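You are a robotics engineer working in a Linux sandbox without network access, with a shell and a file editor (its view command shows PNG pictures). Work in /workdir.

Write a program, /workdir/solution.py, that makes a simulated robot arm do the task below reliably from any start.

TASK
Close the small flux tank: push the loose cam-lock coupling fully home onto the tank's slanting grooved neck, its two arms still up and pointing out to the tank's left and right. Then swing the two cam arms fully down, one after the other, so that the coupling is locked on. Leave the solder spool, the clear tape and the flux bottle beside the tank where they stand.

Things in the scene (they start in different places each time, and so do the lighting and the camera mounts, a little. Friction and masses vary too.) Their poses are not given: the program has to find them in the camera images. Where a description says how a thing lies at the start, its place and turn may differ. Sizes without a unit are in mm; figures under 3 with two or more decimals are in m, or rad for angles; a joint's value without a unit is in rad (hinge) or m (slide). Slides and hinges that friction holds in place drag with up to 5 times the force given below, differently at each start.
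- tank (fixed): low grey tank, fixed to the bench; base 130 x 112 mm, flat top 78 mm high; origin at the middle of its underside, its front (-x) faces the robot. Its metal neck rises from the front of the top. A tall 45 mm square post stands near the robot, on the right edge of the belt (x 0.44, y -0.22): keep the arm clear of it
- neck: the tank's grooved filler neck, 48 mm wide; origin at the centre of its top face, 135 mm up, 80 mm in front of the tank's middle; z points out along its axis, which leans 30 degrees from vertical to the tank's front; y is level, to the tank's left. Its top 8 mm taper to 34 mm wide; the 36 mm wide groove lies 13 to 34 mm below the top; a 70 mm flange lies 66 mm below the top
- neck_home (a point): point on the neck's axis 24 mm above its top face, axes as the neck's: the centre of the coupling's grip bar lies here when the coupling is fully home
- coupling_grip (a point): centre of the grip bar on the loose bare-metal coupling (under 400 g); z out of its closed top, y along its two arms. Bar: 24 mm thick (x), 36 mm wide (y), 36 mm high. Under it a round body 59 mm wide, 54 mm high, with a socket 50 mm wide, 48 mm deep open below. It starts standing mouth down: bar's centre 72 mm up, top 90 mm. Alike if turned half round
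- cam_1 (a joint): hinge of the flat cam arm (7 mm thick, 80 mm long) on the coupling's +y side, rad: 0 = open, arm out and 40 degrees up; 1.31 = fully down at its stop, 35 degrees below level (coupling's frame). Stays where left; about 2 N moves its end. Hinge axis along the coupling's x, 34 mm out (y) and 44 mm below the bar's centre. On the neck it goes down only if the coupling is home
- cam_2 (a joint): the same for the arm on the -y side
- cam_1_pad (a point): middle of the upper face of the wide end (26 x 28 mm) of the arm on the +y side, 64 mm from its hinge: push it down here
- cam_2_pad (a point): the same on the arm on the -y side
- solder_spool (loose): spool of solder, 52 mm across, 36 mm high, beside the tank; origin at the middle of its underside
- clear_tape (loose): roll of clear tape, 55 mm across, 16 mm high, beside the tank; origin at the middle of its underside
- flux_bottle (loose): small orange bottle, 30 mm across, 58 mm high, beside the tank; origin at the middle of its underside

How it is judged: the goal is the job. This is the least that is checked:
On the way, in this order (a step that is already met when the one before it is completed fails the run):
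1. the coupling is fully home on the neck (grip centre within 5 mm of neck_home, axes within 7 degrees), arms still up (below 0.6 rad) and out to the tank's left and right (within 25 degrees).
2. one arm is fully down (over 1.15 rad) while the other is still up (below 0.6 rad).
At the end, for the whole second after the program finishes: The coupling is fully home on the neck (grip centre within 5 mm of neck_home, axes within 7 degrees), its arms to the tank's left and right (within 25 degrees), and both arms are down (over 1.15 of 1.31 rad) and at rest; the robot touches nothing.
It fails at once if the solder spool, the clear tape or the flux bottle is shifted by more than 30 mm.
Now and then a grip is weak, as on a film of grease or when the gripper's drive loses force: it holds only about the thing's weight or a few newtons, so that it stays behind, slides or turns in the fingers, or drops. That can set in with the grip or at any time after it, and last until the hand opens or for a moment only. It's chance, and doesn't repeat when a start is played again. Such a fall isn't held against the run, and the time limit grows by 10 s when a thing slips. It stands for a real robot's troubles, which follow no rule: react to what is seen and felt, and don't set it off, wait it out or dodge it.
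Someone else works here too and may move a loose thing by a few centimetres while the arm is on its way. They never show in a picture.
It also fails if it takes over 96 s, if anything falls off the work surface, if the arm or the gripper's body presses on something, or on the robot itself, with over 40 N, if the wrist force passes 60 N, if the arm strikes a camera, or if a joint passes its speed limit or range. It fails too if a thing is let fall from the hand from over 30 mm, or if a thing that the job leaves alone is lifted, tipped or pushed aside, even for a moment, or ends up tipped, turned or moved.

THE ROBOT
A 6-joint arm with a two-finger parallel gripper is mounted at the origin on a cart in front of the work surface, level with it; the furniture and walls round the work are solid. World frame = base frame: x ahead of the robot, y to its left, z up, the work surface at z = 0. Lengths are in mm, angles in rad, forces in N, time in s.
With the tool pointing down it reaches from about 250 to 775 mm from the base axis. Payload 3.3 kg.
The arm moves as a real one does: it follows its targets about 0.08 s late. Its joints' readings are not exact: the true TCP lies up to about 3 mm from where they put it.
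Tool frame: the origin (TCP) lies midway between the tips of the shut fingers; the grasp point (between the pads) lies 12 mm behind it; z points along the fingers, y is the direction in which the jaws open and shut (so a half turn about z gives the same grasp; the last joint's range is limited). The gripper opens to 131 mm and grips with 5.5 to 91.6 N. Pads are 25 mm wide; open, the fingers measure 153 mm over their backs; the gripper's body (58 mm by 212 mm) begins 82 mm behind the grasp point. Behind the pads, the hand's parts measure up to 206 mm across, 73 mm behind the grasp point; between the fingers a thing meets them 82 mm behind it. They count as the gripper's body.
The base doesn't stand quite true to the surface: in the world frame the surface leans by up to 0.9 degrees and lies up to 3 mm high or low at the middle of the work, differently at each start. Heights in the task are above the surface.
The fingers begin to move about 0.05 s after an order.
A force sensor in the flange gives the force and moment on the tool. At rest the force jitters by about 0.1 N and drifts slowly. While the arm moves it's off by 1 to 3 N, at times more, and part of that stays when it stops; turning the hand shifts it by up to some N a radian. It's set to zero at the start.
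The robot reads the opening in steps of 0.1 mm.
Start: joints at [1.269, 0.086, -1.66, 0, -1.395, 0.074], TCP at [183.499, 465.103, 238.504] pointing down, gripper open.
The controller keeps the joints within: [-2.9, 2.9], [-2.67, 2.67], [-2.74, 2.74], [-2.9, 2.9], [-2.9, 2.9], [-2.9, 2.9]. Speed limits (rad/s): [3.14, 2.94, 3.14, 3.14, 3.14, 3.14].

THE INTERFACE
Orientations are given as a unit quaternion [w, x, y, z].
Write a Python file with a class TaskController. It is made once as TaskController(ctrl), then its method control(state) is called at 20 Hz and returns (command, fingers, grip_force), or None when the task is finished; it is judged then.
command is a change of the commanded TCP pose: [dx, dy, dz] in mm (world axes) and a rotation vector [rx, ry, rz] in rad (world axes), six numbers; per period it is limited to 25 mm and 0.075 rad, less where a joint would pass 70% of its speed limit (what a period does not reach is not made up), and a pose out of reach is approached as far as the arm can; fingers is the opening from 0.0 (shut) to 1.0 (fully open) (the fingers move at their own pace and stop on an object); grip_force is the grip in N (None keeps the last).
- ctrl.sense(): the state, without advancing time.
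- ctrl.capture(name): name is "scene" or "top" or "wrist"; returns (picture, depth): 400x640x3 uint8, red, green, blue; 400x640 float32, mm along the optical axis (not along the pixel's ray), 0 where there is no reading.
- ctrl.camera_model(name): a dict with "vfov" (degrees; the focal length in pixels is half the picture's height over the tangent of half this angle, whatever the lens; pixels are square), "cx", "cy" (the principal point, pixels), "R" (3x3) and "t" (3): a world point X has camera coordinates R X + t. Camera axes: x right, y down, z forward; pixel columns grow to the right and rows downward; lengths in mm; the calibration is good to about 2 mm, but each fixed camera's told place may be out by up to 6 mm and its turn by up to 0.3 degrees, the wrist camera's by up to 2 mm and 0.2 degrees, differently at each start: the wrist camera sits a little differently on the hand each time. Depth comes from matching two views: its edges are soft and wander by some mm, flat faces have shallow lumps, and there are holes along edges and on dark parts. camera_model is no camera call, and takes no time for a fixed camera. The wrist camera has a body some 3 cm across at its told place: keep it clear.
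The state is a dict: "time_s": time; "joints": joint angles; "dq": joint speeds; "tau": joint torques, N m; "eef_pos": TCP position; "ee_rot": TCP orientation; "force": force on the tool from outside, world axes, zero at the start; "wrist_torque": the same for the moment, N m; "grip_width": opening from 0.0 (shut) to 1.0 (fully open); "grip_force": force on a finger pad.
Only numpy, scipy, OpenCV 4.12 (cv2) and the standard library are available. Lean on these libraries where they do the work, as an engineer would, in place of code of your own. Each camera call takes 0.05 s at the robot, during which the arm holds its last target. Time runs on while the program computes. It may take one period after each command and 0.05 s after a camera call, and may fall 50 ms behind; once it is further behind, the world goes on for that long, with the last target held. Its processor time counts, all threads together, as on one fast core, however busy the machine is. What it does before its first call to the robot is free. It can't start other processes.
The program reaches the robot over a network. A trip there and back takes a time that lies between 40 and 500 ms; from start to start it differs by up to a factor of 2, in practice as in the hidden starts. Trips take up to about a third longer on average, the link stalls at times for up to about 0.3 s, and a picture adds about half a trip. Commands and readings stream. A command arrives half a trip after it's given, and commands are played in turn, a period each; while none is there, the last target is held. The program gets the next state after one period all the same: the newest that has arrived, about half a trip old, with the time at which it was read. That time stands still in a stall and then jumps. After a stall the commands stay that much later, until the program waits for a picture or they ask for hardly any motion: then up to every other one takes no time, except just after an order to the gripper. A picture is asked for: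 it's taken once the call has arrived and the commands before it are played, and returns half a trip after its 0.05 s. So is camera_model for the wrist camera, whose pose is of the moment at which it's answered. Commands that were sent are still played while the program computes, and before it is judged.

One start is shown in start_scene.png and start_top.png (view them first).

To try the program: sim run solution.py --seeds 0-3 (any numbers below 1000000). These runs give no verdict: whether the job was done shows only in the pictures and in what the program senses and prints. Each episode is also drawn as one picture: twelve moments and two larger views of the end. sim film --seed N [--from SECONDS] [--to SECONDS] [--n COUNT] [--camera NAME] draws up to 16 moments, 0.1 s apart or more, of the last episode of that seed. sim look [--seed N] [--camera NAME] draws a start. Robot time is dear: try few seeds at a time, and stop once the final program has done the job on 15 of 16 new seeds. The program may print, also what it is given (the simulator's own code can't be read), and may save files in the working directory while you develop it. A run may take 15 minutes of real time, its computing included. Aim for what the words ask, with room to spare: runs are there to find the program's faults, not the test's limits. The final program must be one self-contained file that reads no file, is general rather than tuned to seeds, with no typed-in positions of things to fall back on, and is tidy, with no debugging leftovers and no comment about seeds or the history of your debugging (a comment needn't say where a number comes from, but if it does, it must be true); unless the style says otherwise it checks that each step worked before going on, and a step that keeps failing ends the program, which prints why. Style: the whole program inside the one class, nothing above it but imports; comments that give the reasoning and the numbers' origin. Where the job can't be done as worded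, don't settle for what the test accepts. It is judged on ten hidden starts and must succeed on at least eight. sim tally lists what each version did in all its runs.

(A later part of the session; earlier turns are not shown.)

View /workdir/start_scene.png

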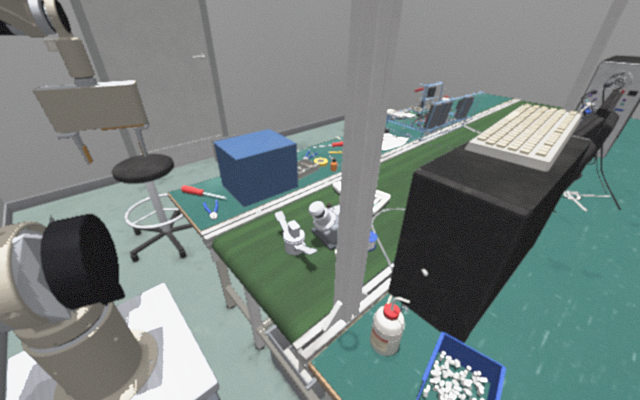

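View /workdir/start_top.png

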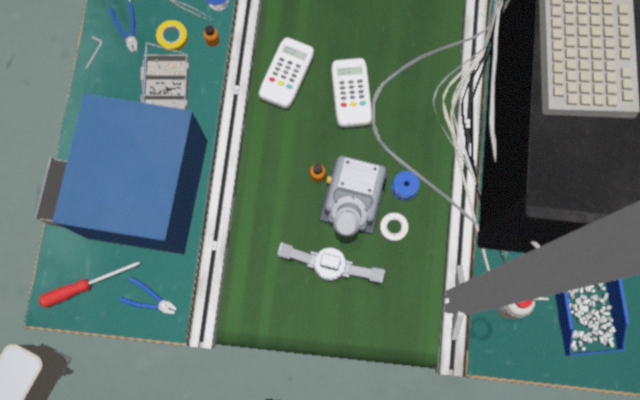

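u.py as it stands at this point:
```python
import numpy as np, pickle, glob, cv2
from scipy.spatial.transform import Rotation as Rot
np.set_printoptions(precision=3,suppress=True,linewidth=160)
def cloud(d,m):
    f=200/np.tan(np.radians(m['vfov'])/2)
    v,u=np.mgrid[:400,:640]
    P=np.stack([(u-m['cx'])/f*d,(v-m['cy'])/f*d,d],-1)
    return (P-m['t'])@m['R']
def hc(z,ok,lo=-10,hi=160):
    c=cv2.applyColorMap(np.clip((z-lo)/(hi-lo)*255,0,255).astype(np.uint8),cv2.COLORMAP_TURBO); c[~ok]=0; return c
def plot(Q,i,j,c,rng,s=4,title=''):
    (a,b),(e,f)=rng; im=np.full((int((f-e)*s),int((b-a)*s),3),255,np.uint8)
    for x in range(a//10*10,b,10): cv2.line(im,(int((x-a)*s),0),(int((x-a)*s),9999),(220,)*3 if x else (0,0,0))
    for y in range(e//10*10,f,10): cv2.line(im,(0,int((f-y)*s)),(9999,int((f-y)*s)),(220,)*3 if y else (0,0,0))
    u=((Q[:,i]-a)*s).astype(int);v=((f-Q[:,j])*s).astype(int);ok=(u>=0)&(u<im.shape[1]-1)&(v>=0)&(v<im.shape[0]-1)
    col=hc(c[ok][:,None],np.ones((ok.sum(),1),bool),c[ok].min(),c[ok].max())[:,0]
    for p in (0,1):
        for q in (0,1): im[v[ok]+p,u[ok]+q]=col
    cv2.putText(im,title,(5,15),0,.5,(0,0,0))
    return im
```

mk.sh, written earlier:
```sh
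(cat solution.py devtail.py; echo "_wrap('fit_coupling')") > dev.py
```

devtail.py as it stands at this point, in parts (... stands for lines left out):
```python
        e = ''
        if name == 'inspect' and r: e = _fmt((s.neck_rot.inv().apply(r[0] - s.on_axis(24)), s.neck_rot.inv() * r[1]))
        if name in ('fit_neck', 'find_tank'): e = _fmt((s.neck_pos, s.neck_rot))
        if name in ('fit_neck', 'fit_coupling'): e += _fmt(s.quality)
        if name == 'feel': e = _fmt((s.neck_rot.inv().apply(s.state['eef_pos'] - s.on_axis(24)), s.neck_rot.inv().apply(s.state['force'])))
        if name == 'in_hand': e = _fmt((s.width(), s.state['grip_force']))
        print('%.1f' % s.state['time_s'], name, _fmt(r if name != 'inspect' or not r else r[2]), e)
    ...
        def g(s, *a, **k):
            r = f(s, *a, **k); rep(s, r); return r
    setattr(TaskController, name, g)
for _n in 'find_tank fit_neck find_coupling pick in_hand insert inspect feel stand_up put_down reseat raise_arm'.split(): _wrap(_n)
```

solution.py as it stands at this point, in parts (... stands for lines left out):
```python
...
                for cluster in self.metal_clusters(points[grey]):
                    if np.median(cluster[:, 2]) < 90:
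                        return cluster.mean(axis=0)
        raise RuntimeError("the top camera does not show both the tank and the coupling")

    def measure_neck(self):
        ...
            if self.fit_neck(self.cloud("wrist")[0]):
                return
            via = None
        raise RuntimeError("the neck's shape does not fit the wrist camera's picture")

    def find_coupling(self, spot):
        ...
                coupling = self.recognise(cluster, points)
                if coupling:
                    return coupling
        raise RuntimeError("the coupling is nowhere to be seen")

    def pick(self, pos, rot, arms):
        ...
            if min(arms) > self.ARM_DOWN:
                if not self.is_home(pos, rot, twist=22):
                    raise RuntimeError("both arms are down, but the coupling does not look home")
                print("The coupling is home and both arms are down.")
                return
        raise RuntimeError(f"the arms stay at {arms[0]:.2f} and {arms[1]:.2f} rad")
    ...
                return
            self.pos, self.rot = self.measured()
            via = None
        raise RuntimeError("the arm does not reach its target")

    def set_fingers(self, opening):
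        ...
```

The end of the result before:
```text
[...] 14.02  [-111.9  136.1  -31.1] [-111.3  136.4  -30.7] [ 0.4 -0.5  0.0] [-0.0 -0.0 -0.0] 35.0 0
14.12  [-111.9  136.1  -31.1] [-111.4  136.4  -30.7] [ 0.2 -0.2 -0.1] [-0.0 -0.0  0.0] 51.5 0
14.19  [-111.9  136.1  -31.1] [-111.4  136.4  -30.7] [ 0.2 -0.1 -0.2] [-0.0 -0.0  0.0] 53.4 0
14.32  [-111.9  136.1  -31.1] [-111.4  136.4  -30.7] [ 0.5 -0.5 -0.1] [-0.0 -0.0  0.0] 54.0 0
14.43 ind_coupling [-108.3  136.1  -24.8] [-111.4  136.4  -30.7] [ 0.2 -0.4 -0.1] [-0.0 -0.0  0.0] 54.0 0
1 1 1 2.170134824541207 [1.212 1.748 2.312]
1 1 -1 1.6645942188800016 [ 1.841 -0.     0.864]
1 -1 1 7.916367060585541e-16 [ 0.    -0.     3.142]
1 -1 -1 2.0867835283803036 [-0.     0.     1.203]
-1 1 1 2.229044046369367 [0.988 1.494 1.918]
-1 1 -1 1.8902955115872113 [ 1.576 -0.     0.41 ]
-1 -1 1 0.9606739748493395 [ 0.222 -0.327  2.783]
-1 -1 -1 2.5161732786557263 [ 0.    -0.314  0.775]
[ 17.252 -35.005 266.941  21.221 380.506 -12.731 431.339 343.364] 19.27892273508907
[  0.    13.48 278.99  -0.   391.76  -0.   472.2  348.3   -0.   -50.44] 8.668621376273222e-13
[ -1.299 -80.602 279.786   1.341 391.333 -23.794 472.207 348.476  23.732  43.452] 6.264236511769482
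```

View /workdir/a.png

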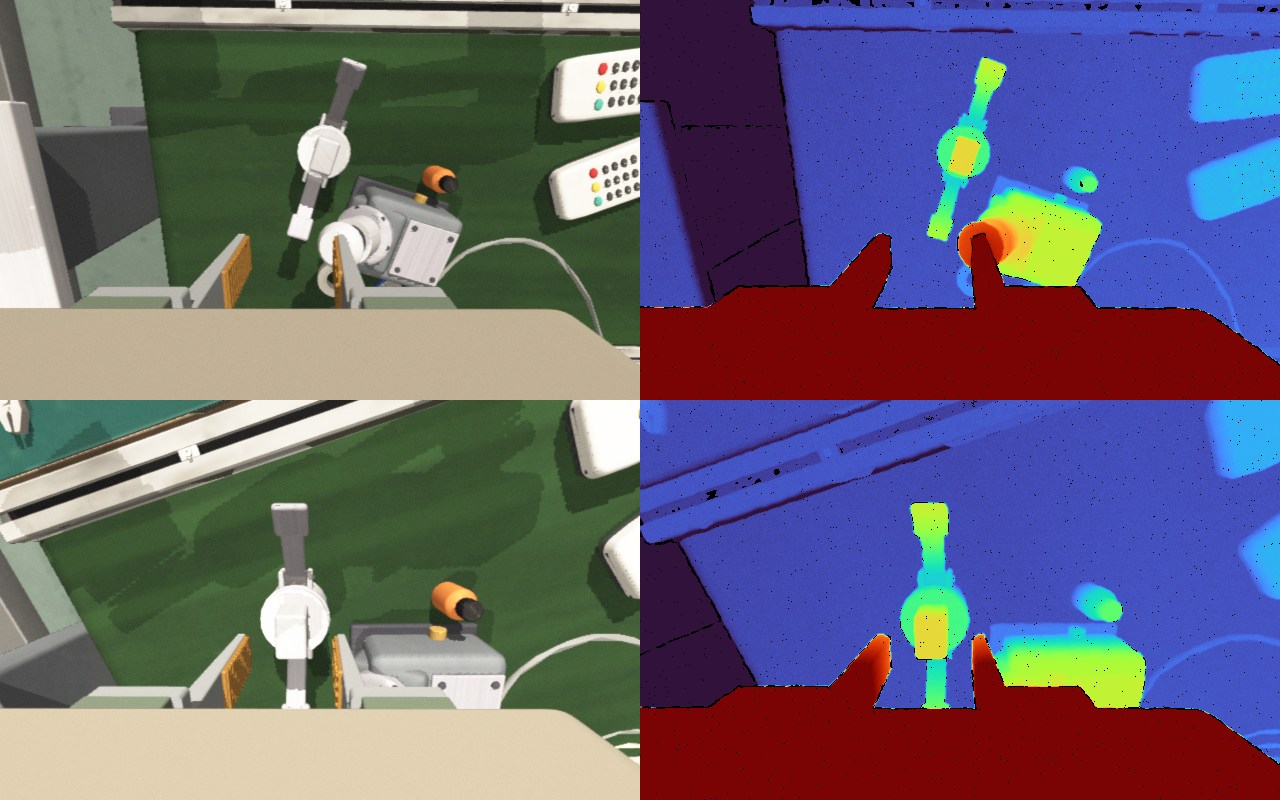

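```bash
cd /workdir; cp solution.py v1.py; cat > solution.py <<'E'
from collections import namedtuple
from itertools import product

import cv2
import numpy as np
from scipy import ndimage
from scipy.optimize import least_squares
from scipy.spatial import KDTree
from scipy.spatial.distance import cdist
from scipy.spatial.transform import Rotation


class TaskController:
    """Puts the cam-lock coupling on the tank's neck and swings its two arms down.

    The top camera only says roughly where things are. The socket has 1 mm of play on
    each side, so the neck and the coupling in the hand are both measured by fitting
    their shapes to the wrist camera's depth: that camera's mounting error then cancels.

    The steps are generators that yield one command a period. Lengths are in mm. Sizes
    are from the task's description, except those marked as measured.
    """

    PERIOD = 0.05
    TRIES = 4
    UP = np.array([0.0, 0.0, 1.0])
    HALF_TURN = Rotation.from_euler("Z", np.pi)
    POST = np.array([440.0, -220.0])

    NECK_LEAN = np.radians(30)
    NECK_HEIGHT = 135.0
    HOME = 24.0                     # bar's centre above the neck's top when fully home
    MOUTH = 72.0                    # bar's centre above the socket's mouth
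    HINGE_Y, HINGE_Z = 34.0, -44.0  # an arm's hinge, from the bar's centre
    ARM_RISE = np.radians(40)       # an open arm's slope
    ARM_STOP = 1.31
    ARM_DOWN = 1.25                 # the stop, less a margin for the camera's error
    ARM_OPEN = 0.26                 # the arms start at up to 0.2 rad (measured)

    FULL_OPENING = 131.0
    FIRM_GRIP = 70.0
    LIGHT_GRIP = 12.0               # holds the weight, but lets the bar give way in a jam
    # The usual grasp, in the coupling's frame: from above, jaws across the bar's 24 mm,
    # camera on the left. The pads then bear the weight's moment when the hand leans,
    # and the hand turns its narrow side to the post.
    TOP_GRASP = Rotation.from_matrix([[0, 1, 0], [1, 0, 0], [0, 0, -1]])

    # Bar's centre, axes, and the angles of the +y and -y arms (nan for an unseen arm).
    Coupling = namedtuple("Coupling", "pos rot arms")
    # Tool axes in the coupling's frame, fingertips' reach past the bar's centre,
    # the bar's size between the jaws, and the opening on the way in and out.
    Grasp = namedtuple("Grasp", "turn depth width opening")

    def __init__(self, ctrl):
        self.ctrl = ctrl
        self.state = None
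        self.pos = self.rot = None            # commanded TCP pose
        self.neck_pos = self.neck_rot = None
        self.furniture = None                 # tops of the tall things round the work
        self.grasp = self.Grasp(self.TOP_GRASP, 14.0, 24.0, 50.0)  # tips 4 mm above the body
        self.opening, self.grip = self.grasp.opening, self.FIRM_GRIP
        self.steps = self.job()

    def control(self, state):
        self.state = state
        try:
            command = next(self.steps, None)
        except RuntimeError as reason:
            print(f"Giving up: {reason}.")
            return None
        if command is None:
            return None
        return command, self.opening / self.FULL_OPENING, self.grip

    # ---------------------------------------------------------------- the job

    def job(self):
        self.pos, self.rot = self.measured()
        spot = self.survey()
        yield from self.measure_neck()
        for _ in range(self.TRIES + 1):
            coupling, points = yield from self.find_coupling(spot)
            spot = coupling.pos
            coupling = yield from self.pick(self.plan_grasp(coupling, points))
            at_neck = coupling and (yield from self.carry(coupling))
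            if at_neck:
                yield from self.insert(coupling.arms)
            yield from self.set_fingers(self.grasp.opening)
            coupling = at_neck and (yield from self.inspect())
            if coupling and self.is_home(coupling, twist=12):
                yield from self.lock(coupling)
                print("The coupling is home and both arms are down.")
                return
            print("The coupling is not home yet; looking for it again.")
        raise RuntimeError("every try at putting the coupling on the neck failed")

    def survey(self):
        """Finds the tank and the furniture from above; returns the coupling's rough place."""
        for _ in range(self.TRIES):
            points, grey = self.cloud("top")
            if not self.find_tank(points):
                continue
            # Only furniture is taller than 160 mm. The post's top is out of the picture.
            post = [[*(self.POST + corner), 1000] for corner in product((-22.5, 0, 22.5), repeat=2)]
            self.furniture = np.r_[self.tops(points[points[:, 2] > 160], cell=12), post]
            for cluster in self.metal_clusters(points[grey]):
                if np.median(cluster[:, 2]) < 90:
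                    return cluster.mean(axis=0)
        raise RuntimeError("the top camera does not show both the tank and the coupling")

    def measure_neck(self):
        """Looks from where the hand will be when it inserts, so the joints' errors cancel too."""
        via = np.r_[(self.pos[:2] + self.neck_pos[:2]) / 2, 320.0]
        for height in (75, 60, 90):
            yield from self.move(self.on_axis(height), self.neck_rot * self.TOP_GRASP, 300, via)
            if self.fit_neck(self.cloud("wrist")[0]):
                return
            via = None
        raise RuntimeError("the neck's shape does not fit the wrist camera's picture")

    def find_coupling(self, spot):
        """Looks down on the spot, from higher up if need be. Returns the coupling and the cloud."""
        above = [np.clip(spot[0], 350, 650), max(spot[1] - 25, self.POST[1] + 140)]
        for height in (250.0, 320.0, 390.0):
            yield from self.travel(np.r_[above, height], self.TOP_GRASP, via=np.r_[self.pos[:2], height])
            points, grey = self.cloud("wrist")
            for cluster in self.metal_clusters(points[grey])[:2]:
                if coupling := self.recognise(cluster, points):
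                    return coupling, points
        raise RuntimeError("the coupling is nowhere to be seen")

    def pick(self, expected):
        """Grips the bar after a last close look, as someone may have moved the coupling."""
        self.opening, self.grip = self.grasp.opening, self.FIRM_GRIP
        tcp, turn = self.tool_pose(expected.pos, expected.rot, self.grasp)
        back = -turn.apply(self.UP)
        hover = tcp + 54 * back
        yield from self.travel(hover, turn, via=np.r_[hover[:2], self.pos[2]])
        coupling = self.fit_coupling(self.cloud("wrist")[0], expected.pos, expected.rot)
        if (not coupling or np.linalg.norm(coupling.pos - expected.pos) > 8
                or (coupling.rot * expected.rot.inv()).magnitude() > 0.2):
            return None
        tcp, turn = self.tool_pose(coupling.pos, coupling.rot, self.grasp)
        yield from self.move(tcp, turn, 55, via=tcp + 40 * back)
        yield from self.set_fingers(0)
        return coupling._replace(arms=np.fmax(coupling.arms, expected.arms)) if self.holding() else None

    def carry(self, coupling):
        """Brings the coupling over the neck; says whether it is still in the hand."""
        local = self.neck_rot.inv().apply(coupling.pos - self.neck_pos)
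        if np.hypot(*local[:2]) < 8 and 0 < local[2] < self.MOUTH - 10:
            return True  # it is on the neck already
        # Check the lift 20 mm up: a grip that slips there can be renewed without a fall.
        start = self.pos
        yield from self.move(start + 20 * self.UP, self.rot, 45)
        held = yield from self.in_hand()
        if not held:
            return False
        slip = np.linalg.norm(held.pos + self.grasp.depth * self.UP)
        if slip > 5 or (held.rot * self.grasp.turn).magnitude() > 0.15 or self.state["grip_force"] < self.grip / 2:
            yield from self.move(start + min(slip + 2, 20) * self.UP, self.rot, 30)
            return False
        if np.any(sidestep := self.out_from_under_neck(coupling)):
            yield from self.glide(self.pos + sidestep, self.rot, 80)
        goal, turn = self.tool_pose(self.on_axis(self.MOUTH + 18), self.neck_rot, self.grasp)
        via = goal + 35 * self.axis()
        yield from self.glide(np.r_[self.pos[:2], max(self.pos[2], via[2] - 10)], self.rot, 140)
        if self.holding():
            yield from self.travel(goal, turn, via, speed=140)
        return self.holding()

    def in_hand(self):
        """The coupling as seen in the tool's frame, or None if it has been lost."""
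        for _ in range(self.TRIES):
            if not self.holding():
                return None
            tcp, turn = self.measured()
            seen = self.fit_coupling(self.cloud("wrist")[0], tcp - turn.apply(self.grasp.depth * self.UP),
                                     turn * self.grasp.turn.inv())
            if seen:
                return self.Coupling(turn.inv().apply(seen.pos - tcp), turn.inv() * seen.rot, seen.arms)
            yield from self.wait(0.2)
        raise RuntimeError("the fingers hold something, but it does not look like the coupling")

    def insert(self, arms):
        """Slides the coupling down the neck until it is felt to be home, or has left the hand."""
        axis = self.axis()
        for attempt in range(self.TRIES + 1):
            held = yield from self.in_hand()
            if not held:
                return
            tcp, turn = self.measured()
            height = (tcp + turn.apply(held.pos) - self.neck_pos) @ axis
            if attempt and height < self.HOME + 2:
                return  # it slid home ahead of the fingers
            turn = self.neck_rot * held.rot.inv()
            offset = turn.apply(held.pos)
            arms = np.fmax(arms, held.arms)
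            if np.any(arms > self.ARM_OPEN) and height > self.HOME + 4:
                yield from self.raise_arms(held, arms)
                arms = np.zeros(2)
                continue
            height = self.MOUTH + 3 if attempt else min(height, self.MOUTH + 3)
            yield from self.move(self.on_axis(height) - offset, turn, 25)
            zero = yield from self.mean_force()
            # The arm was measured at some 20 N/mm and its force arrives about 0.4 s late:
            # go slowly over the taper, and creep onto the seat.
            self.grip = self.LIGHT_GRIP
            legs = [(self.on_axis(end) - offset, speed)
                    for end, speed in ((self.MOUTH - 14, 7), (self.HOME + 3, 14)) if end < height]
            if not (yield from self.feel(legs, zero, limit=8, yielding=True)):
                yield from self.feel([(self.pos - 7 * axis, 3)], zero, limit=8)
            if (self.measured()[0] + offset - self.neck_pos) @ axis < self.HOME + 2.5:
                return
            yield from self.wait(0.5)
            self.grip = self.FIRM_GRIP
        raise RuntimeError("the coupling keeps jamming on the neck")

    def raise_arms(self, held, arms):
        """Opens arms that a fall has knocked down, by lowering each onto the rim of the neck.

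        With the bar 104 mm to the side, the rim (17 mm out) is 53 mm past the hinge. There an
        open arm's underside is 4 mm below the bar's centre, so stopping 6 mm up spares the stop.
        """
        def pose(side, height, swing=0):
            frame = Rotation.from_euler("Z", -swing, degrees=True) * self.neck_rot
            turn = frame * held.rot.inv()
            return self.neck_pos + frame.apply([0, -104 * side, height]) - turn.apply(held.pos), turn

        clear = self.MOUTH + 18
        yield from self.glide(*pose(0, clear), 40)
        for side, angle in zip((1, -1), arms):
            if angle > self.ARM_OPEN:
                swing = max((0, 10, 20), key=lambda s: min(30, self.room(*pose(side, 40, s), self.furniture)))
                touch = 4 - self.HINGE_Z - 53 * np.tan(self.ARM_RISE - angle)
                yield from self.glide(*pose(side, max(clear, touch + 8), swing), 130)
                yield from self.move(*pose(side, touch + 8, swing), 100)
                zero = yield from self.mean_force()
                yield from self.feel([(pose(side, 6, swing)[0], 18)], zero, limit=20)
                yield from self.glide(*pose(side, clear, swing), 130)
        yield from self.move(*pose(0, clear), 130)

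    def inspect(self):
        """Backs off along the neck's axis to where both arms are in view, and looks."""
        view = self.on_axis(125) + self.neck_rot.apply([0, -25, 0])
        via = self.pos + self.axis() * ((view - self.pos) @ self.axis())
        self.opening = self.grasp.opening
        yield from self.travel(view, self.neck_rot * self.TOP_GRASP, via)
        for _ in range(2):
            coupling = self.fit_coupling(self.cloud("wrist")[0], self.on_axis(self.HOME), self.neck_rot)
            if coupling and np.all(np.isfinite(coupling.arms)):
                return coupling
        return None

    def is_home(self, coupling, twist):
        error = (self.neck_rot.inv() * coupling.rot).as_rotvec(degrees=True)
        x, y, z = self.neck_rot.inv().apply(coupling.pos - self.on_axis(self.HOME))
        return abs(z) < 3 and np.hypot(x, y) < 5 and np.hypot(*error[:2]) < 5 and abs(error[2]) < twist

    def lock(self, coupling):
        """Pushes the left arm down, then the right one, with a look after each push."""
        for _ in range(self.TRIES + 1):
            which = int(coupling.arms[0] > self.ARM_DOWN)
            yield from self.push_arm(coupling, (1, -1)[which], coupling.arms[which])
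            coupling = yield from self.inspect()
            if not (coupling and self.is_home(coupling, twist=22)):
                raise RuntimeError("the coupling no longer looks home after pushing an arm")
            if coupling.arms.min() > self.ARM_DOWN:
                return
        raise RuntimeError(f"the arms stay at {coupling.arms.round(2)} rad")

    def push_arm(self, coupling, side, angle):
        """Follows the arm's wide end down its arc with the shut fingertips."""
        def tip(angle, turn):
            # The 25 mm wide tip keeps its outer edge 72 mm from the hinge. Below level its
            # inner edge bears instead, so it drifts outwards to stay on the wide end.
            rise = self.ARM_RISE - angle
            out = 72 * np.cos(max(rise, 0)) - 12.5 + 8 * max(-rise, 0)
            edges = (coupling.rot.inv() * turn).apply([[12.5, 0, 0], [-12.5, 0, 0]])
            up = np.max((out + side * edges[:, 1]) * np.tan(rise) - edges[:, 2]) + 3.5 / np.cos(rise)
            return coupling.pos + coupling.rot.apply([0, side * (self.HINGE_Y + out), self.HINGE_Z + up])

        def comfort(turn):
            # Wanted: 50 mm to the post, and 12 mm between the hand and the coupling's middle.
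            low, high = tip(self.ARM_STOP, turn) - 12 * axis, tip(0, turn) + 30 * axis
            centres, radii, _ = self.robot_at(low, turn)
            gaps = self.coupling_distances(coupling.rot.inv().apply(centres - coupling.pos), (0, 0))[:2] - radii
            room = min(self.room(tcp, turn, self.furniture, joints=False) for tcp in np.linspace(low, high, 3))
            return min(room, 50) + 4 * min(gaps.min(), 12)

        axis = self.axis()
        self.opening, self.grip = 0, self.FIRM_GRIP
        # Square to the coupling if there is room; otherwise swung and leant away from the post.
        turn = max((Rotation.from_euler("Z", -swing, degrees=True) * coupling.rot
                    * Rotation.from_euler("X", -lean, degrees=True) * self.TOP_GRASP
                    for swing, lean in sorted(product((0, 7, 14, 21), (0, 6, 12)), key=sum)), key=comfort)
        start = tip(angle, turn) + 6 * axis
        yield from self.move(start, turn, 150, via=start + axis * (75 - (start - coupling.pos) @ axis))
        zero = yield from self.mean_force()
        arc = [(tip(a, turn), 28) for a in np.linspace(angle, self.ARM_STOP, 15)]
        if not (yield from self.feel(arc, zero, limit=22)):  # the hinge drags with up to 10 N
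            # The coupling rocks in its play, so the stop is met up to 10 mm lower (measured).
            yield from self.feel([(self.pos - 15 * axis, 4)], self.state["force"], limit=5)
        yield from self.glide(self.pos + 30 * axis, self.rot, 100)

    # ---------------------------------------------------------------- planning

    def axis(self):
        return self.neck_rot.apply(self.UP)

    def on_axis(self, height):
        return self.neck_pos + height * self.axis()

    def tool_pose(self, pos, rot, grasp):
        turn = rot * grasp.turn
        return pos + turn.apply(grasp.depth * self.UP), turn

    def plan_grasp(self, coupling, points):
        """Chooses a grasp that has room both where the coupling lies and on the neck.

        Gripped across the bar's 36 mm, the hand may lean at any angle about the arms, which
        reaches a coupling that has toppled or stands against the tank. Returns the coupling
        with its axes named as they will lie on the neck (it is alike if turned half round).
        """
        near = points[(np.linalg.norm(points - coupling.pos, axis=1) < 300) & (self.tank_distance(points)[1] > 6)]
        own = self.coupling_distances(coupling.rot.inv().apply(near - coupling.pos), np.nan_to_num(coupling.arms))
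        obstacles = np.r_[self.furniture, self.tops(near[own.min(axis=0) > 10], cell=5)]
        flipped = self.Coupling(coupling.pos, coupling.rot * self.HALF_TURN, coupling.arms[::-1])
        grasps = [self.Grasp(turn, 14.0, 24.0, 50.0) for turn in (self.TOP_GRASP, self.HALF_TURN * self.TOP_GRASP)]
        grasps += [self.Grasp(Rotation.from_euler("YZ", angles, degrees=True) * self.TOP_GRASP, 8.0, 36.0, 58.0)
                   for angles in product((0, -15, 15, 30, 40, 50, 60, 70, 80, 90), (-90, 90))]
        best = 0
        for grasp, named in product(grasps, sorted((coupling, flipped), key=lambda c: c.rot.magnitude())):
            room = min(self.room(*self.tool_pose(pos, rot, grasp), things, grasp.opening)
                       for pos, rot, things in ((named.pos, named.rot, obstacles),
                                                (self.on_axis(self.HOME), self.neck_rot, self.furniture),
                                                (self.on_axis(self.MOUTH + 40), self.neck_rot, self.furniture)))
            if room > best:
                best, choice = room, (grasp, named)
            if best > 5:
                break
        if not best:
            raise RuntimeError("the coupling lies where the hand cannot take it and bring it to the neck")
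        self.grasp, named = choice
        return named

    def out_from_under_neck(self, coupling):
        """The least step to the tank's front from which a straight lift clears the leaning neck."""
        grid = np.mgrid[-30:31:6, -114:115:6, -90:19:6].reshape(3, -1).T.astype(float)
        solid = grid[self.coupling_distances(grid, np.nan_to_num(coupling.arms)).min(axis=0) < 1]
        column = np.concatenate([coupling.pos + coupling.rot.apply(solid) + lift * self.UP
                                 for lift in range(20, 150, 15)])
        front = np.r_[self.axis()[:2], 0] / np.sin(self.NECK_LEAN)
        for step in range(0, 70, 10):
            if self.neck_distance(self.neck_rot.inv().apply(column + step * front - self.neck_pos)).min() > 12:
                return step * front
        return np.zeros(3)  # it lies behind or on top of the neck, not under it

    def robot_at(self, tcp, turn, opening=0.0):
        """Spheres (centres, radii) that stand for the hand and wrist, and the joints' margin in mm.

        The link lengths were fitted to the robot's own joint and TCP readings.
        """
        upper, fore = 391.8, 472.2
        wrist = tcp - turn.apply(348.3 * self.UP)
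        hinge = np.array([0.0, 1.0, 0.0])  # joint 5's axis; the forearm lies 50.4 mm along it
        for _ in range(3):
            x, y, z = wrist + 50.4 * hinge - 279 * self.UP
            out, reach = np.hypot(x, y), np.linalg.norm([x, y, z])
            elbow = np.arccos(np.clip((reach ** 2 - upper ** 2 - fore ** 2) / (2 * upper * fore), -1, 1))
            pitch = np.arctan2(out, z) + np.arctan2(upper * np.sin(elbow), fore + upper * np.cos(elbow))
            forearm = Rotation.from_euler("ZY", [np.arctan2(y, x) - 13.5 / out, pitch])
            roll, bend, spin = (forearm.inv() * turn * self.HALF_TURN).as_euler("ZYZ")
            hinge = forearm.apply([-np.sin(roll), np.cos(roll), 0])
        # Keep off the joints' limits and off the straight wrist, near which joint 4 whirls.
        # A hundredth of a radian counts as a millimetre.
        margin = min(upper + fore - 10 - reach,
                     100 * min(2.68 - elbow, 1.9 - abs(roll), bend - 0.2, 2.3 - bend, 2.85 - abs(spin)))
        jaws = (-opening / 2 - 5, opening / 2 + 5)
        hand = np.array([[x, y, z, 6.5] for x, y, z in product((-7, 7), jaws, (-5, -25, -45, -65))]
                        + [[0, y + 15 * np.sign(y), -105, 24] for y in jaws]
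                        + [[0, y, z, 32] for y, z in product((-78, -39, 0, 39, 78), (-122, -165))]
                        + [[84, 20, -184, 28], [0, 0, -225, 45], [0, 0, -280, 45]])  # camera, flange
        housing = wrist + np.outer((0, 50, 100), hinge)
        return np.r_[tcp + turn.apply(hand[:, :3]), housing], np.r_[hand[:, 3], 60, 60, 60], margin

    def room(self, tcp, turn, obstacles, opening=0.0, joints=True):
        """Least gap from the robot to the surface and to obstacles, each taken as solid below its top."""
        centres, radii, margin = self.robot_at(tcp, turn, opening)
        above = np.maximum(centres[:, 2:] - obstacles[:, 2], 0)
        gaps = np.hypot(cdist(centres[:, :2], obstacles[:, :2]), above).min(axis=1)
        gap = np.min(np.minimum(gaps, self.tank_distance(centres)[1]) - radii)
        return min(gap, margin) if joints else gap

    # ---------------------------------------------------------------- motion

    def measured(self):
        return np.array(self.state["eef_pos"]), Rotation.from_quat(self.state["ee_rot"], scalar_first=True)

    def width(self):
        return self.state["grip_width"] * self.FULL_OPENING

    def holding(self):
        return -6 < self.width() - self.grasp.width < 10

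    def step_to(self, pos, rot):
        command = np.r_[pos - self.pos, (rot * self.rot.inv()).as_rotvec()]
        self.pos, self.rot = pos, rot
        return command

    def wait(self, seconds):
        for _ in range(round(seconds / self.PERIOD)):
            yield np.zeros(6)

    def glide(self, pos, rot, speed, via=None):
        """Sends a smooth move, bent towards `via`, without waiting for the arm.

        Its peak speed is 1.5 times the mean, which keeps within a period's limits.
        """
        start, start_rot = self.pos, self.rot
        via = (start + pos) / 2 if via is None else via
        spin = (rot * start_rot.inv()).as_rotvec()
        length = np.linalg.norm(via - start) + np.linalg.norm(pos - via)
        gentle = np.sqrt(6 * length / 1000)  # the time it takes at 1 m/s^2
        seconds = max(length / speed, np.linalg.norm(spin) / 0.7, gentle, 0.2)
        for u in np.linspace(0, 1, int(seconds / self.PERIOD) + 2)[1:]:
            s = u * u * (3 - 2 * u)
            yield self.step_to((1 - s) ** 2 * start + 2 * s * (1 - s) * via + s * s * pos,
                               Rotation.from_rotvec(s * spin) * start_rot)

    def until_steady(self, read, tolerance, arrived):
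        """Waits until a reading has arrived and rests. Goes by the readings' clock, which stalls with the link."""
        anchor, since = read(), self.state["time_s"]
        deadline = since + 2.0
        while self.state["time_s"] < deadline:
            yield np.zeros(6)
            if np.linalg.norm(read() - anchor) > tolerance:
                anchor, since = read(), self.state["time_s"]
            elif self.state["time_s"] - since > 0.12 and arrived():
                return True
        return False

    def move(self, pos, rot, speed, via=None):
        """Moves and waits for the arm to rest there; makes up for steps the controller cut short."""
        def arrived():
            tcp, turn = self.measured()
            return np.linalg.norm(tcp - pos) < 5 and (turn * rot.inv()).magnitude() < 0.025

        for _ in range(self.TRIES):
            yield from self.glide(pos, rot, speed, via)
            if (yield from self.until_steady(lambda: self.measured()[0], 0.2, arrived)):
                return
            if np.linalg.norm(self.state["force"]) > 25:
                raise RuntimeError("something is in the hand's way")
            (self.pos, self.rot), via = self.measured(), None
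        raise RuntimeError("the arm does not reach its target")

    def travel(self, pos, rot, via, speed=200):
        """A longer move. A large turn is made high up, the way round that the last joint allows."""
        def spin(turn, place):
            x, y, _ = turn.apply([1, 0, 0])
            return np.angle(complex(x, y) / complex(*place[:2]))

        if abs(spin(rot, pos) - spin(self.rot, self.pos)) > 1.2 or (rot * self.rot.inv()).magnitude() > 1.2:
            # The hand sweeps a circle of 110 mm as it turns, so do it well left of the post.
            high = np.array([via[0], max(via[1], self.POST[1] + 200), max(via[2], 270)])
            middle = (spin(rot, pos) + spin(self.rot, self.pos)) / 2 + np.arctan2(high[1], high[0])
            yield from self.glide(high, self.rot, speed, via)
            yield from self.glide(high, Rotation.from_euler("ZX", [middle, np.pi]), speed)
            yield from self.glide(np.r_[via[:2], high[2]], rot, speed)
        yield from self.move(pos, rot, speed, via)

    def set_fingers(self, opening):
        if opening != self.opening:
            before, self.opening = self.width(), opening
            yield from self.until_steady(self.width, 0.3, lambda: abs(self.width() - before) > 3)

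    def mean_force(self):
        """The force at rest; the sensor's zero shifts whenever the arm moves or turns."""
        readings = []
        for _ in range(4):
            yield np.zeros(6)
            readings.append(self.state["force"])
        return np.mean(readings, axis=0)

    def feel(self, legs, zero, limit, yielding=False):
        """Follows (goal, speed) legs. Stops, returning True, if pushed back along the neck by over `limit`.

        When yielding, the held coupling gives way to the neck's sideways push, and the way
        down pauses for up to 1.5 s to let it. Losing the coupling then stops the move too.
        """
        axis, path = self.axis(), [self.pos]
        for goal, speed in legs:
            count = round(np.linalg.norm(goal - path[-1]) / (speed * self.PERIOD))
            path.extend(np.linspace(path[-1], goal, count + 1)[1:])
        across = np.eye(3) - np.outer(axis, axis)
        give, touched, paused, index = np.zeros(3), False, 0.0, 0
        while index + 1 < len(path):
            force, tcp = self.state["force"] - zero, self.measured()[0]
            sideways = across @ force
            resisted = force @ axis > limit or (yielding and np.linalg.norm(sideways) > limit)
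            paused = paused + self.PERIOD if resisted else 0.0
            if paused > 1.5 * yielding or np.linalg.norm(force) > 30 or (yielding and not self.holding()):
                # The command has run ahead of the blocked arm: take that back.
                yield self.step_to(self.pos + axis * ((tcp - self.pos) @ axis), self.rot)
                return True
            if yielding and np.linalg.norm(sideways) > 2.5:
                give, touched = give + 0.01 * sideways, True
            elif yielding and not touched:
                give = give + 0.03 * across @ (path[index] - tcp)  # trim the arm's tracking error
            index += not resisted
            yield self.step_to(path[index] + give, self.rot)
        return False

    # ---------------------------------------------------------------- vision

    def cloud(self, camera):
        """World points in reach, without the hand, and which of them are the grey of bare metal."""
        picture, depth = self.ctrl.capture(camera)
        model = self.ctrl.camera_model(camera)
        focal = depth.shape[0] / 2 / np.tan(np.radians(model["vfov"]) / 2)
        # Soft edges leave points in mid-air: drop what slopes by over 80 degrees to the view.
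        jump = cv2.morphologyEx(cv2.medianBlur(depth, 3), cv2.MORPH_GRADIENT, np.ones((3, 3), np.uint8))
        rows, cols = np.nonzero((depth > 0) & (jump < 12 * depth / focal))
        z = depth[rows, cols]
        seen = np.c_[(cols - model["cx"]) * z / focal, (rows - model["cy"]) * z / focal, z]
        points = (seen - model["t"]) @ model["R"]
        _, saturation, value = cv2.cvtColor(picture, cv2.COLOR_RGB2HSV)[rows, cols].T
        tcp, turn = self.measured()
        x, y, z = ((points - tcp) @ turn.as_matrix()).T
        beside = np.abs(y) - self.width() / 2
        fingers = (z < 3) & (np.abs(x) < 16) & (beside > -3) & (beside < 18)
        hand = (z < -62) & (np.abs(x) < 40) & (np.abs(y) < 120)
        keep = ~fingers & ~hand & (points[:, 2] > -25) & (np.hypot(*points[:, :2].T) < 900)
        return points[keep], ((saturation < 70) & (value > 50))[keep]

    @staticmethod
    def thin(points, count):
        if len(points) <= count:
            return points
        return points[np.random.default_rng(0).choice(len(points), count, replace=False)]

    @staticmethod
    def tops(points, cell):
        """The highest point in each square of the ground plan; lone points are noise."""
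        points = points[np.argsort(-points[:, 2])]
        _, first, counts = np.unique(np.round(points[:, :2] / cell) @ [1, 10000], return_index=True, return_counts=True)
        return points[first[counts > 2]]

    @staticmethod
    def clusters(points, cell=5.0):
        """Groups of points that hang together in the ground plan, largest first."""
        if not len(points):
            return []
        cells = tuple(((points[:, :2] - points[:, :2].min(axis=0)) / cell).astype(int).T)
        grid = np.zeros([c.max() + 1 for c in cells], bool)
        grid[cells] = True
        labels = ndimage.label(grid, np.ones((3, 3)))[0][cells]
        counts = np.bincount(labels)
        return [points[labels == k] for k in np.argsort(-counts) if counts[k] >= 100]

    def find_tank(self, points):
        """Rough neck pose: a small patch at the neck's height with the tank's flat top behind it."""
        best = 0
        for blob in self.clusters(points[points[:, 2] > 112]):
            top = np.percentile(blob[:, 2], 98)
            if not (125 < top < 162 and np.ptp(blob[:, :2], axis=0).max() < 80):
                continue
            centre = blob[blob[:, 2] > top - 20].mean(axis=0)
            offsets = points - centre
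            lid = offsets[(np.abs(offsets[:, 2] + self.NECK_HEIGHT - 78) < 9)
                          & (np.hypot(*offsets[:, :2].T) < 150) & (offsets[:, 0] > 0)]
            for patch in self.clusters(lid)[:1]:
                if len(patch) > best:
                    best = len(patch)
                    x, y, _ = patch.mean(axis=0)
                    self.neck_pos = centre
                    self.neck_rot = Rotation.from_euler("ZY", [np.arctan2(y, x), -self.NECK_LEAN])
        return best > 0

    def surface_lean(self, points):
        """The turn from level to the work surface round the tank, which the neck shares."""
        offsets = points[points[:, 2] < 20] - [*self.neck_pos[:2], 0]
        near = self.thin(offsets[np.hypot(*offsets[:, :2].T) < 200], 2000)
        slope_x, slope_y, _ = least_squares(lambda c: near[:, :2] @ c[:2] + c[2] - near[:, 2],
                                            [0, 0, np.median(near[:, 2])], loss="cauchy").x
        return Rotation.from_rotvec([slope_y, -slope_x, 0])

    def fit_neck(self, points):
        """Refines the neck's place and heading, starting from the middle of its top face."""
        lean, heading = self.surface_lean(points), self.neck_rot.as_euler("ZYX")[0]
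        local = self.neck_rot.inv().apply(points - self.neck_pos)
        head = local[(np.hypot(*local[:, :2].T) < 45) & (np.abs(local[:, 2]) < 25)]
        if len(head) < 300:
            return False
        face = head[head[:, 2] > np.percentile(head[:, 2], 90) - 4]
        top = self.neck_pos + self.neck_rot.apply(face.mean(axis=0))
        points, x = points - top, np.zeros(4)

        def frame(x):
            return lean * Rotation.from_euler("ZY", [heading + x[3], -self.NECK_LEAN])

        for loss, scale in (("soft_l1", 2.0), ("cauchy", 0.7)):
            local = frame(x).inv().apply(points - x[:3])
            near = self.thin(points[(np.hypot(*local[:, :2].T) < 32) & (np.abs(local[:, 2] + 32) < 36)], 3000)
            fit = least_squares(lambda x: self.neck_distance(frame(x).inv().apply(near - x[:3])), x,
                                loss=loss, f_scale=scale, x_scale=[1, 1, 1, 0.03], max_nfev=30)
            x = fit.x
        if np.mean(np.abs(fit.fun) < 1.5) < 0.75:  # a good fit has some 97 % this close (measured)
            return False
        self.neck_pos, self.neck_rot = top + x[:3], frame(x)
        return True

    def loose(self, points, margin):
        """The points that belong neither to the tank nor to the surface and the flat things on it."""
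        distance, height = self.tank_distance(points)
        return points[(distance > margin) & (height > 20)]

    def metal_clusters(self, points):
        """Clusters of about the coupling's size, however it lies; the spool and tape are too low."""
        return [blob for blob in self.clusters(self.loose(points, 8))
                if 45 < np.percentile(self.tank_distance(blob)[1], 98) < 240
                and 50 < np.linalg.norm(np.ptp(blob[:, :2], axis=0)) < 260]

    def recognise(self, cluster, points):
        """Fits the coupling to a cluster: its widest part is the body, its long way the arms."""
        outline = np.unique(np.round(cluster[:, :2] / 4), axis=0) * 4
        middle = outline[np.argmax(KDTree(outline).query_ball_point(outline, 32, return_length=True))]
        top = np.percentile(cluster[np.linalg.norm(cluster[:, :2] - middle, axis=1) < 32, 2], 97)
        span = np.linalg.eigh(np.cov(outline.T))[1][:, 1]
        for tilt in np.radians([0, 90, -90, 125, -125, 45, -45]):  # standing first, then toppled
            rot = Rotation.from_euler("ZY", [np.arctan2(-span[0], span[1]), tilt])
            body = np.r_[middle, top - 30 - 33 * max(np.cos(tilt), 0)]
            if coupling := self.fit_coupling(points, body + rot.apply(45 * self.UP), rot):
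                return coupling
        return None

    def fit_coupling(self, points, pos, rot):
        """Fits the coupling's pose and arm angles from a first guess; None if the shape isn't there."""
        points = self.loose(points[np.linalg.norm(points - pos, axis=1) < 150], 3)

        def local(x, points):
            return (points - pos - x[:3]) @ (rot * Rotation.from_rotvec(x[3:6])).as_matrix()

        def distances(x, points, thickness=7.0):
            return self.coupling_distances(local(x, points), x[6:], thickness)

        x = np.zeros(8)
        # The rough pass knows only the arms' upper faces, lest it settle on their undersides.
        for margin, loss, scale, count, thickness in ((30, "soft_l1", 3.0, 400, 0.0), (8, "cauchy", 1.5, 1500, 7.0)):
            x[6:] = arms = self.scan_arms(local(x, self.thin(points, 3000)))
            near = self.thin(points[distances(x, points).min(axis=0) < margin], count)
            if len(near) < 300:
                return None
            x = least_squares(lambda x: np.r_[distances(x, near, thickness).min(axis=0), x[6:] - arms], x,
                              loss=loss, f_scale=scale, x_scale=[1] * 3 + [0.02] * 5, max_nfev=25, ftol=1e-4).x
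        on_part = np.abs(distances(x, near)) < 2
        shares = on_part.mean(axis=1)
        if on_part.any(axis=0).mean() < 0.88 or shares[:2].min() < 0.05:  # a good fit: 98 % (measured)
            return None
        return self.Coupling(pos + x[:3], rot * Rotation.from_rotvec(x[3:6]), np.where(shares[3:] > 0.04, x[6:], np.nan))

    def scan_arms(self, local):
        """For each arm, the angle in its whole range at which it covers the most points."""
        angles = np.linspace(0, self.ARM_STOP, 20)
        outer = local[np.abs(local[:, 1]) > 55]
        return [max(angles, key=lambda a: np.sum(self.arm_distance(outer, side, a, 0.0) < 4)) for side in (1, -1)]

    # ---------------------------------------------------------------- shapes, as signed distances

    @staticmethod
    def box(*overshoots):
        """Distance to a box or cylinder, given how far the points lie past each of its faces."""
        past = np.array(overshoots)
        return np.linalg.norm(np.maximum(past, 0), axis=0) + np.minimum(past.max(axis=0), 0)

    def neck_distance(self, local):
        r, z = np.hypot(local[:, 0], local[:, 1]), local[:, 2]
        taper = ((r - 17) * 8 + z * 7) / np.hypot(8, 7)
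        tube = np.maximum(self.box(r - 24, z), taper)
        groove = self.box(18 - r, np.abs(z + 23.5) - 10.5)
        return np.minimum(np.maximum(tube, -groove), self.box(r - 35, z + 66))

    def tank_distance(self, points):
        """World points' distances to the tank with its neck, and their heights above the surface."""
        local = self.neck_rot.inv().apply(points - self.neck_pos)
        x, y, z = (Rotation.from_euler("Y", -self.NECK_LEAN).apply(local) + [-80, 0, self.NECK_HEIGHT]).T
        return np.minimum(self.neck_distance(local), self.box(np.abs(x) - 65, np.abs(y) - 56, z - 78)), z

    def arm_distance(self, local, side, angle, thickness):
        """An arm, `thickness` deep from its upper face; its narrow part was measured at 17 mm."""
        rise = self.ARM_RISE - angle
        x, y, z = np.abs(local[:, 0]), side * local[:, 1] - self.HINGE_Y, local[:, 2] - self.HINGE_Z
        along, across = y * np.cos(rise) + z * np.sin(rise), z * np.cos(rise) - y * np.sin(rise)
        return self.box(x - np.interp(along, [48, 52], [8.5, 13]), np.abs(along - 39) - 39,
                        np.abs(across - 3.5 + thickness / 2) - thickness / 2)

    def coupling_distances(self, local, arms, thickness=7.0):
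        """One row each for the bar, the hollow body, the hinge lugs (measured) and the two arms."""
        x, y, z = np.abs(local[:, 0]), np.abs(local[:, 1]), local[:, 2]
        r = np.hypot(x, y)
        socket = self.box(r - 25, z + self.HOME)
        body = self.box(r - 29.5, np.abs(z + 45) - 27)
        lugs = self.box(x - 15, y - 41, np.abs(z - self.HINGE_Z) - np.interp(x, [8, 11], [7.5, 11]))
        return np.array([self.box(x - 12, y - 18, np.abs(z) - 18), np.maximum(body, -socket), np.maximum(lugs, -socket),
                         self.arm_distance(local, 1, arms[0], thickness),
                         self.arm_distance(local, -1, arms[1], thickness)])
E
sed -i "s/'find_tank fit_neck find_coupling pick in_hand insert inspect feel stand_up put_down reseat raise_arm'/'fit_neck plan_grasp pick in_hand inspect feel raise_arms out_from_under_neck push_arm'/" devtail.py
python3 - <<'E'
s=open('/workdir/devtail.py').read()
s=s.replace("        if name in ('fit_neck', 'fit_coupling'): e += _fmt(s.quality)\n","        if name == 'plan_grasp': e = _fmt((s.grasp.turn * s.TOP_GRASP).as_euler('YZX', degrees=True) if 0 else (s.grasp.turn.apply([0,0,-1]), s.grasp.turn.apply([1,0,0]), s.grasp.width))\n        if name == 'push_arm': e = _fmt((s.neck_rot.inv() * s.rot * s.TOP_GRASP, s.room(s.pos, s.rot, s.furniture, joints=False)))\n")
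open('/workdir/devtail.py','w').write(s)
E
echo "cat solution.py devtail.py > dev.py" > mk.sh; sh mk.sh
cat > off3.py <<'E'
from u import *
import solution,time,sys
from dev import _fmt
class C:
    def capture(s,n): return s.o[1]
    def camera_model(s,n): return s.o[2]
c=C()
for f in sorted(glob.glob('d/r*.pkl')):
    log,shots,N,R=pickle.load(open(f,'rb'));t=solution.TaskController(c)
    def L(i): c.o=shots[i];t.state=c.o[3];return t.cloud('')
    L(0);t.survey();t.fit_neck(L(1)[0]);print(f)
    for i in range(2,len(shots)):
        p,g=L(i);tcp,turn=t.measured();t0=time.time();down=turn.apply([0,0,1])[2]<-.99
        if t.width()<30:
            r=t.fit_coupling(p,tcp-turn.apply([0,0,14]),turn*t.TOP_GRASP);print('  hand',r and _fmt((turn.inv().apply(r[0]-tcp),turn.inv()*r[1]*t.TOP_GRASP,r[2])))
        elif down and tcp[2]>190:
            cl=t.metal_clusters(p[g]);r=t.recognise(cl[0],p)
            if not r: print('  NOT FOUND');continue
            try: r=t.plan_grasp(r,p);print('  find',_fmt(r),r.rot.apply([0,0,1]),t.grasp.turn.apply([0,0,-1]),t.grasp.turn.apply([1,0,0]),t.out_from_under_neck(r),'%.2f'%(time.time()-t0))
            except RuntimeError as e: print('  ',e,_fmt(r),r.rot.apply([0,0,1]))
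        elif not down and tcp[2]>230:
            r=t.fit_coupling(p,t.on_axis(24),t.neck_rot);print('  insp',r and _fmt((R.inv().apply(r[0]-t.on_axis(24)),R.inv()*r[1],r[2])))
E
python3 off3.py
```

```text
d/r510_78.pkl
  find ([431.27  20.61  72.86], R[-5.36  0.08  0.22], [0.18 0.03]) [ 0. -0.  1.] [0. 0. 1.] [0. 1. 0.] [-0. -0.  0.] 0.15
  find ([442.75  32.97  72.79], R[-5.13  0.7   0.29], [0.19 0.02]) [ 0.01 -0.01  1.  ] [0. 0. 1.] [0. 1. 0.] [-0. -0.  0.] 0.12
  hand ([ -0.72  -0.1  -13.31], R[-0.54 -0.01 -0.03], [0.18  nan])
  hand ([ -0.7    0.02 -13.6 ], R[-0.27  0.23 -0.26], [0.19  nan])
  insp ([-1.64  0.92 -0.05], R[-0.06 -0.06  0.05], [0.18 0.03])
  insp ([-1.41  0.69 -0.05], R[-1.26 -0.27  0.  ], [1.31 0.03])
  insp ([-0.88 -0.34 -0.07], R[1.46 0.1  0.2 ], [1.32 1.31])
d/r539_156.pkl
  find ([445.13 152.77  72.97], R[-7.16  0.34  0.  ], [0.14 0.19]) [ 0.01 -0.    1.  ] [0. 0. 1.] [0. 1. 0.] [-0.  0.  0.] 0.13
  hand ([ -0.34   0.1  -14.08], R[-0.75  0.01 -0.24], [0.15  nan])
  hand ([ -0.61   0.07 -13.93], R[-0.66  0.02 -0.08], [0.15  nan])
  insp ([-0.57  0.66 -0.28], R[ 0.99 -0.01  0.02], [0.14 0.19])
  insp ([-0.11  0.35 -0.28], R[-0.73  0.12  0.06], [1.31 0.19])
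  insp ([-0.97  0.41  0.79], R[-0.74 -0.5   0.14], [1.31 1.31])
d/r541_93.pkl
  find ([430.08  30.51  73.03], R[ 1.75 -0.5  -0.25], [0.13 0.19]) [-0.01  0.    1.  ] [0. 0. 1.] [0. 1. 0.] [-0.  0.  0.] 0.10
  hand ([ -0.46  -0.09 -14.06], R[-0.47 -0.21 -0.01], [0.14  nan])
  hand ([ -0.38   0.09 -14.27], R[-0.73 -0.16 -0.01], [0.13  nan])
  insp ([-2.3   0.42 -0.34], R[-1.46 -0.12 -0.05], [0.14 0.19])
  insp ([-2.4   0.41 -0.37], R[-2.36 -0.36  0.07], [1.32 0.18])
  insp ([-1.97  0.01 -0.22], R[-1.74 -0.27 -0.29], [1.31 1.32])
d/r547_1.pkl
d/r557_23.pkl
  find ([550.45 104.21  76.18], R[-17.86  -0.21  -0.18], [-0.    0.13]) [-0.  0.  1.] [0. 0. 1.] [0. 1. 0.] [-9.62  2.97  0.  ] 0.11
  hand ([ -0.47   0.75 -13.69], R[-0.72  0.12 -0.19], [0.01  nan])
  hand ([ -0.24   1.49 -10.51], R[0.7  0.39 4.25], [0.01  nan])
  insp ([-1.59  0.49 -0.27], R[ 0.4  -0.22  0.23], [0.01 0.12])
  insp ([-1.23  0.62 -0.39], R[-1.34 -0.06 -0.13], [1.31 0.13])
  insp ([ 0.14 -0.38 -0.22], R[-0.39  0.06 -0.13], [1.31 1.32])
d/r568_90.pkl
  find ([425.73 109.71  70.82], R[20.52 -0.72  0.21], [0.1  0.17]) [-0.01 -0.01  1.  ] [0. 0. 1.] [0. 1. 0.] [-0. -0.  0.] 0.18
  hand ([ -0.7    0.26 -13.26], R[-0.39  0.18 -0.05], [0.1 nan])
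  hand ([ -0.66  -0.12 -13.5 ], R[ 0.31  0.19 -0.06], [0.1 nan])
  insp ([-0.3   1.24 -0.01], R[-0.27 -0.19 -0.12], [0.09 0.18])
  insp ([ 0.46  0.75 -0.41], R[-0.05  0.37  0.01], [1.31 0.17])
  insp ([-1.51  0.34 -0.03], R[ 0.31 -0.44 -0.07], [1.31 1.31])
d/r576_95.pkl
  find ([463.85  57.68  73.55], R[17.91 -0.7  -0.27], [0.1  0.12]) [-0.01  0.    1.  ] [0. 0. 1.] [0. 1. 0.] [-0.  0.  0.] 0.16
  hand ([  0.69  -0.02 -13.64], R[-0.4  -0.25 -0.25], [0.1 nan])
  find ([467.46  55.31  73.26], R[15.23 -0.66 -0.42], [0.16 0.26]) [-0.01  0.    1.  ] [0. 0. 1.] [0. 1. 0.] [-0.  0.  0.] 0.14
d/r578_131.pkl
  find ([460.62 153.47  75.18], R[-22.62   0.3    0.55], [0.05 0.15]) [ 0.   -0.01  1.  ] [0. 0. 1.] [0. 1. 0.] [-0.  0.  0.] 0.16
  hand ([  0.06   1.55 -14.6 ], R[-0.15 -0.03  0.1 ], [0.05  nan])
  hand ([ -0.23   1.53 -13.92], R[-0.49  0.02  0.01], [0.05  nan])
  insp ([-0.75  1.18  0.22], R[ 0.64 -0.14 -0.18], [0.05 0.15])
  insp ([-1.92  0.84 -0.07], R[-2.44 -0.21 -0.23], [1.29 0.15])
  insp ([0.65 0.33 0.57], R[ 1.67  0.03 -0.09], [1.29 1.31])
d/r581_-1.pkl
  find ([521.28  94.32  67.1 ], R[-42.85  -0.04   0.19], [ 0.2  -0.07]) [-0. -0.  1.] [0. 0. 1.] [0. 1. 0.] [-0.  0.  0.] 0.19
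  hand ([ -0.03   1.07 -14.4 ], R[ 0.09 -0.18  0.23], [0.2 nan])
  hand ([  0.23   1.37 -14.51], R[ 1.25 -0.22  0.38], [0.2 nan])
  insp ([0.62 0.69 0.14], R[ 1.15 -0.06  0.01], [0.2  0.04])
  insp ([ 0.19  0.43 -0.39], R[2.19 0.41 0.23], [ 1.31 -0.07])
  insp ([-1.74  0.13 -0.22], R[-0.17 -0.33 -0.2 ], [1.3  1.32])
d/r596_-12.pkl
  find ([464.52 -27.5   69.47], R[-34.12  -0.05   1.19], [0.13 0.09]) [-0.01 -0.02  1.  ] [0. 0. 1.] [0. 1. 0.] [-0.  0.  0.] 0.14
  hand ([ -0.72  -1.55 -13.8 ], R[-0.87 -0.04 -0.24], [0.13  nan])
  hand ([ -0.53  -1.1  -10.84], R[-0.1   0.61  4.61], [0.13  nan])
  insp ([-1.85  0.82 -0.08], R[ 0.54 -0.52  0.11], [0.13 0.09])
  insp ([-1.79  0.63 -0.16], R[-0.71 -0.17 -0.03], [1.29 0.09])
  insp ([-1.4  -0.21 -0.13], R[ 0.43 -0.06  0.17], [1.29 1.32])
d/r610_56.pkl
  find ([514.44 -66.47  69.74], R[-8.9   0.16  1.16], [0.07 0.17]) [-0.   -0.02  1.  ] [0. 0. 1.] [0. 1. 0.] [-0.  0.  0.] 0.15
  hand ([ -0.64  -1.54 -14.81], R[0.08 0.18 0.16], [0.07  nan])
  hand ([ -0.75  -2.08 -14.5 ], R[-0.06  0.08 -0.39], [0.07  nan])
  insp ([-1.68  0.51 -0.03], R[-0.54 -0.56  0.14], [0.07 0.17])
  insp ([-0.72  0.65 -0.62], R[-1.9   0.34 -0.12], [1.31 0.18])
  insp ([-0.58 -0.14  0.05], R[-0.73 -0.16  0.08], [1.31 1.31])
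d/r610_80.pkl
  find ([529.65  12.13  73.65], R[10.51  0.3   0.84], [0.05 0.17]) [ 0.01 -0.01  1.  ] [0. 0. 1.] [0. 1. 0.] [-0.  0.  0.] 0.16
  hand ([ -0.7   -1.31 -13.5 ], R[0.23 0.24 0.  ], [0.05  nan])
  hand ([ -0.97  -0.92 -13.71], R[ 0.15  0.2  -0.16], [0.05  nan])
  insp ([-1.49  0.58  0.1 ], R[ 0.84 -0.54  0.19], [0.05 0.17])
  insp ([-0.78  0.49 -0.31], R[-1.83 -0.09 -0.02], [1.31 0.17])
  insp ([-1.16 -0.6  -0.16], R[ 0.57 -0.2   0.  ], [1.31 1.32])
d/r611_-16.pkl
  find ([459.09  46.83  68.95], R[-34.36  -0.65   0.71], [-0.   0.2]) [-0.02 -0.    1.  ] [0. 0. 1.] [0. 1. 0.] [-0.  0.  0.] 0.16
  hand ([ -0.46   0.52 -13.88], R[-0.44  0.04 -0.17], [0.01  nan])
  hand ([ -0.54   0.32 -13.67], R[-0.02 -0.02 -0.  ], [0.01  nan])
  insp ([-1.93  0.93 -0.06], R[-0.3  -0.31 -0.03], [-0.    0.19])
  insp ([-1.68  0.63 -0.13], R[-0.72 -0.17 -0.26], [1.3  0.19])
  insp ([-1.46  0.28 -0.1 ], R[ 0.22 -0.18 -0.15], [1.31 1.31])
d/r612_84.pkl
  find ([542.58  55.72  72.64], R[-19.59   0.56   0.17], [0.16 0.04]) [ 0.01 -0.01  1.  ] [0. 0. 1.] [0. 1. 0.] [-0. -0.  0.] 0.14
  hand ([ -0.88  -0.17 -13.87], R[0.16 0.01 0.2 ], [0.15  nan])
  hand ([ -1.09  -1.1  -12.88], R[-0.57  0.25  0.08], [0.16  nan])
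  insp ([-0.59  0.76  0.03], R[ 0.79 -0.05  0.18], [0.15 0.05])
  insp ([ 0.12  0.53 -0.08], R[1.08 0.15 0.21], [1.31 0.05])
  insp ([-1.28 -0.38 -0.07], R[ 0.83 -0.27  0.25], [1.31 1.31])
d/r617_45.pkl
  find ([524.03 181.55  69.61], R[22.83  0.47  0.37], [0.08 0.03]) [ 0.01 -0.    1.  ] [0. 0. 1.] [0. 1. 0.] [-0. -0.  0.] 0.10
  hand ([-0.8   0.19  2.46], R[-0.64  0.06 -0.02], [0.08  nan])
  find ([523.34 182.11  69.51], R[22.4  -0.01  0.42], [0.08 0.03]) [ 0.   -0.01  1.  ] [0. 0. 1.] [0. 1. 0.] [-0. -0.  0.] 0.13
  hand ([ -0.38   0.7  -14.04], R[-0.25  0.02 -0.32], [0.09  nan])
  NOT FOUND
  NOT FOUND
  NOT FOUND
d/r630_114.pkl
  find ([473.11 160.21  74.81], R[-31.65   0.63  -0.26], [0.09 0.12]) [ 0.01 -0.    1.  ] [0. 0. 1.] [0. 1. 0.] [-0.  0.  0.] 0.16
  hand ([ -0.32   0.53 -13.97], R[-0.55 -0.05 -0.27], [0.09  nan])
  find ([431.5  209.79  33.57], R[-72.1  -89.36 -21.7 ], [0.24 0.3 ]) [0.07 1.   0.01] [0.87 0.   0.5 ] [ 0.5   0.   -0.87] [-0.  0.  0.] 0.39
```

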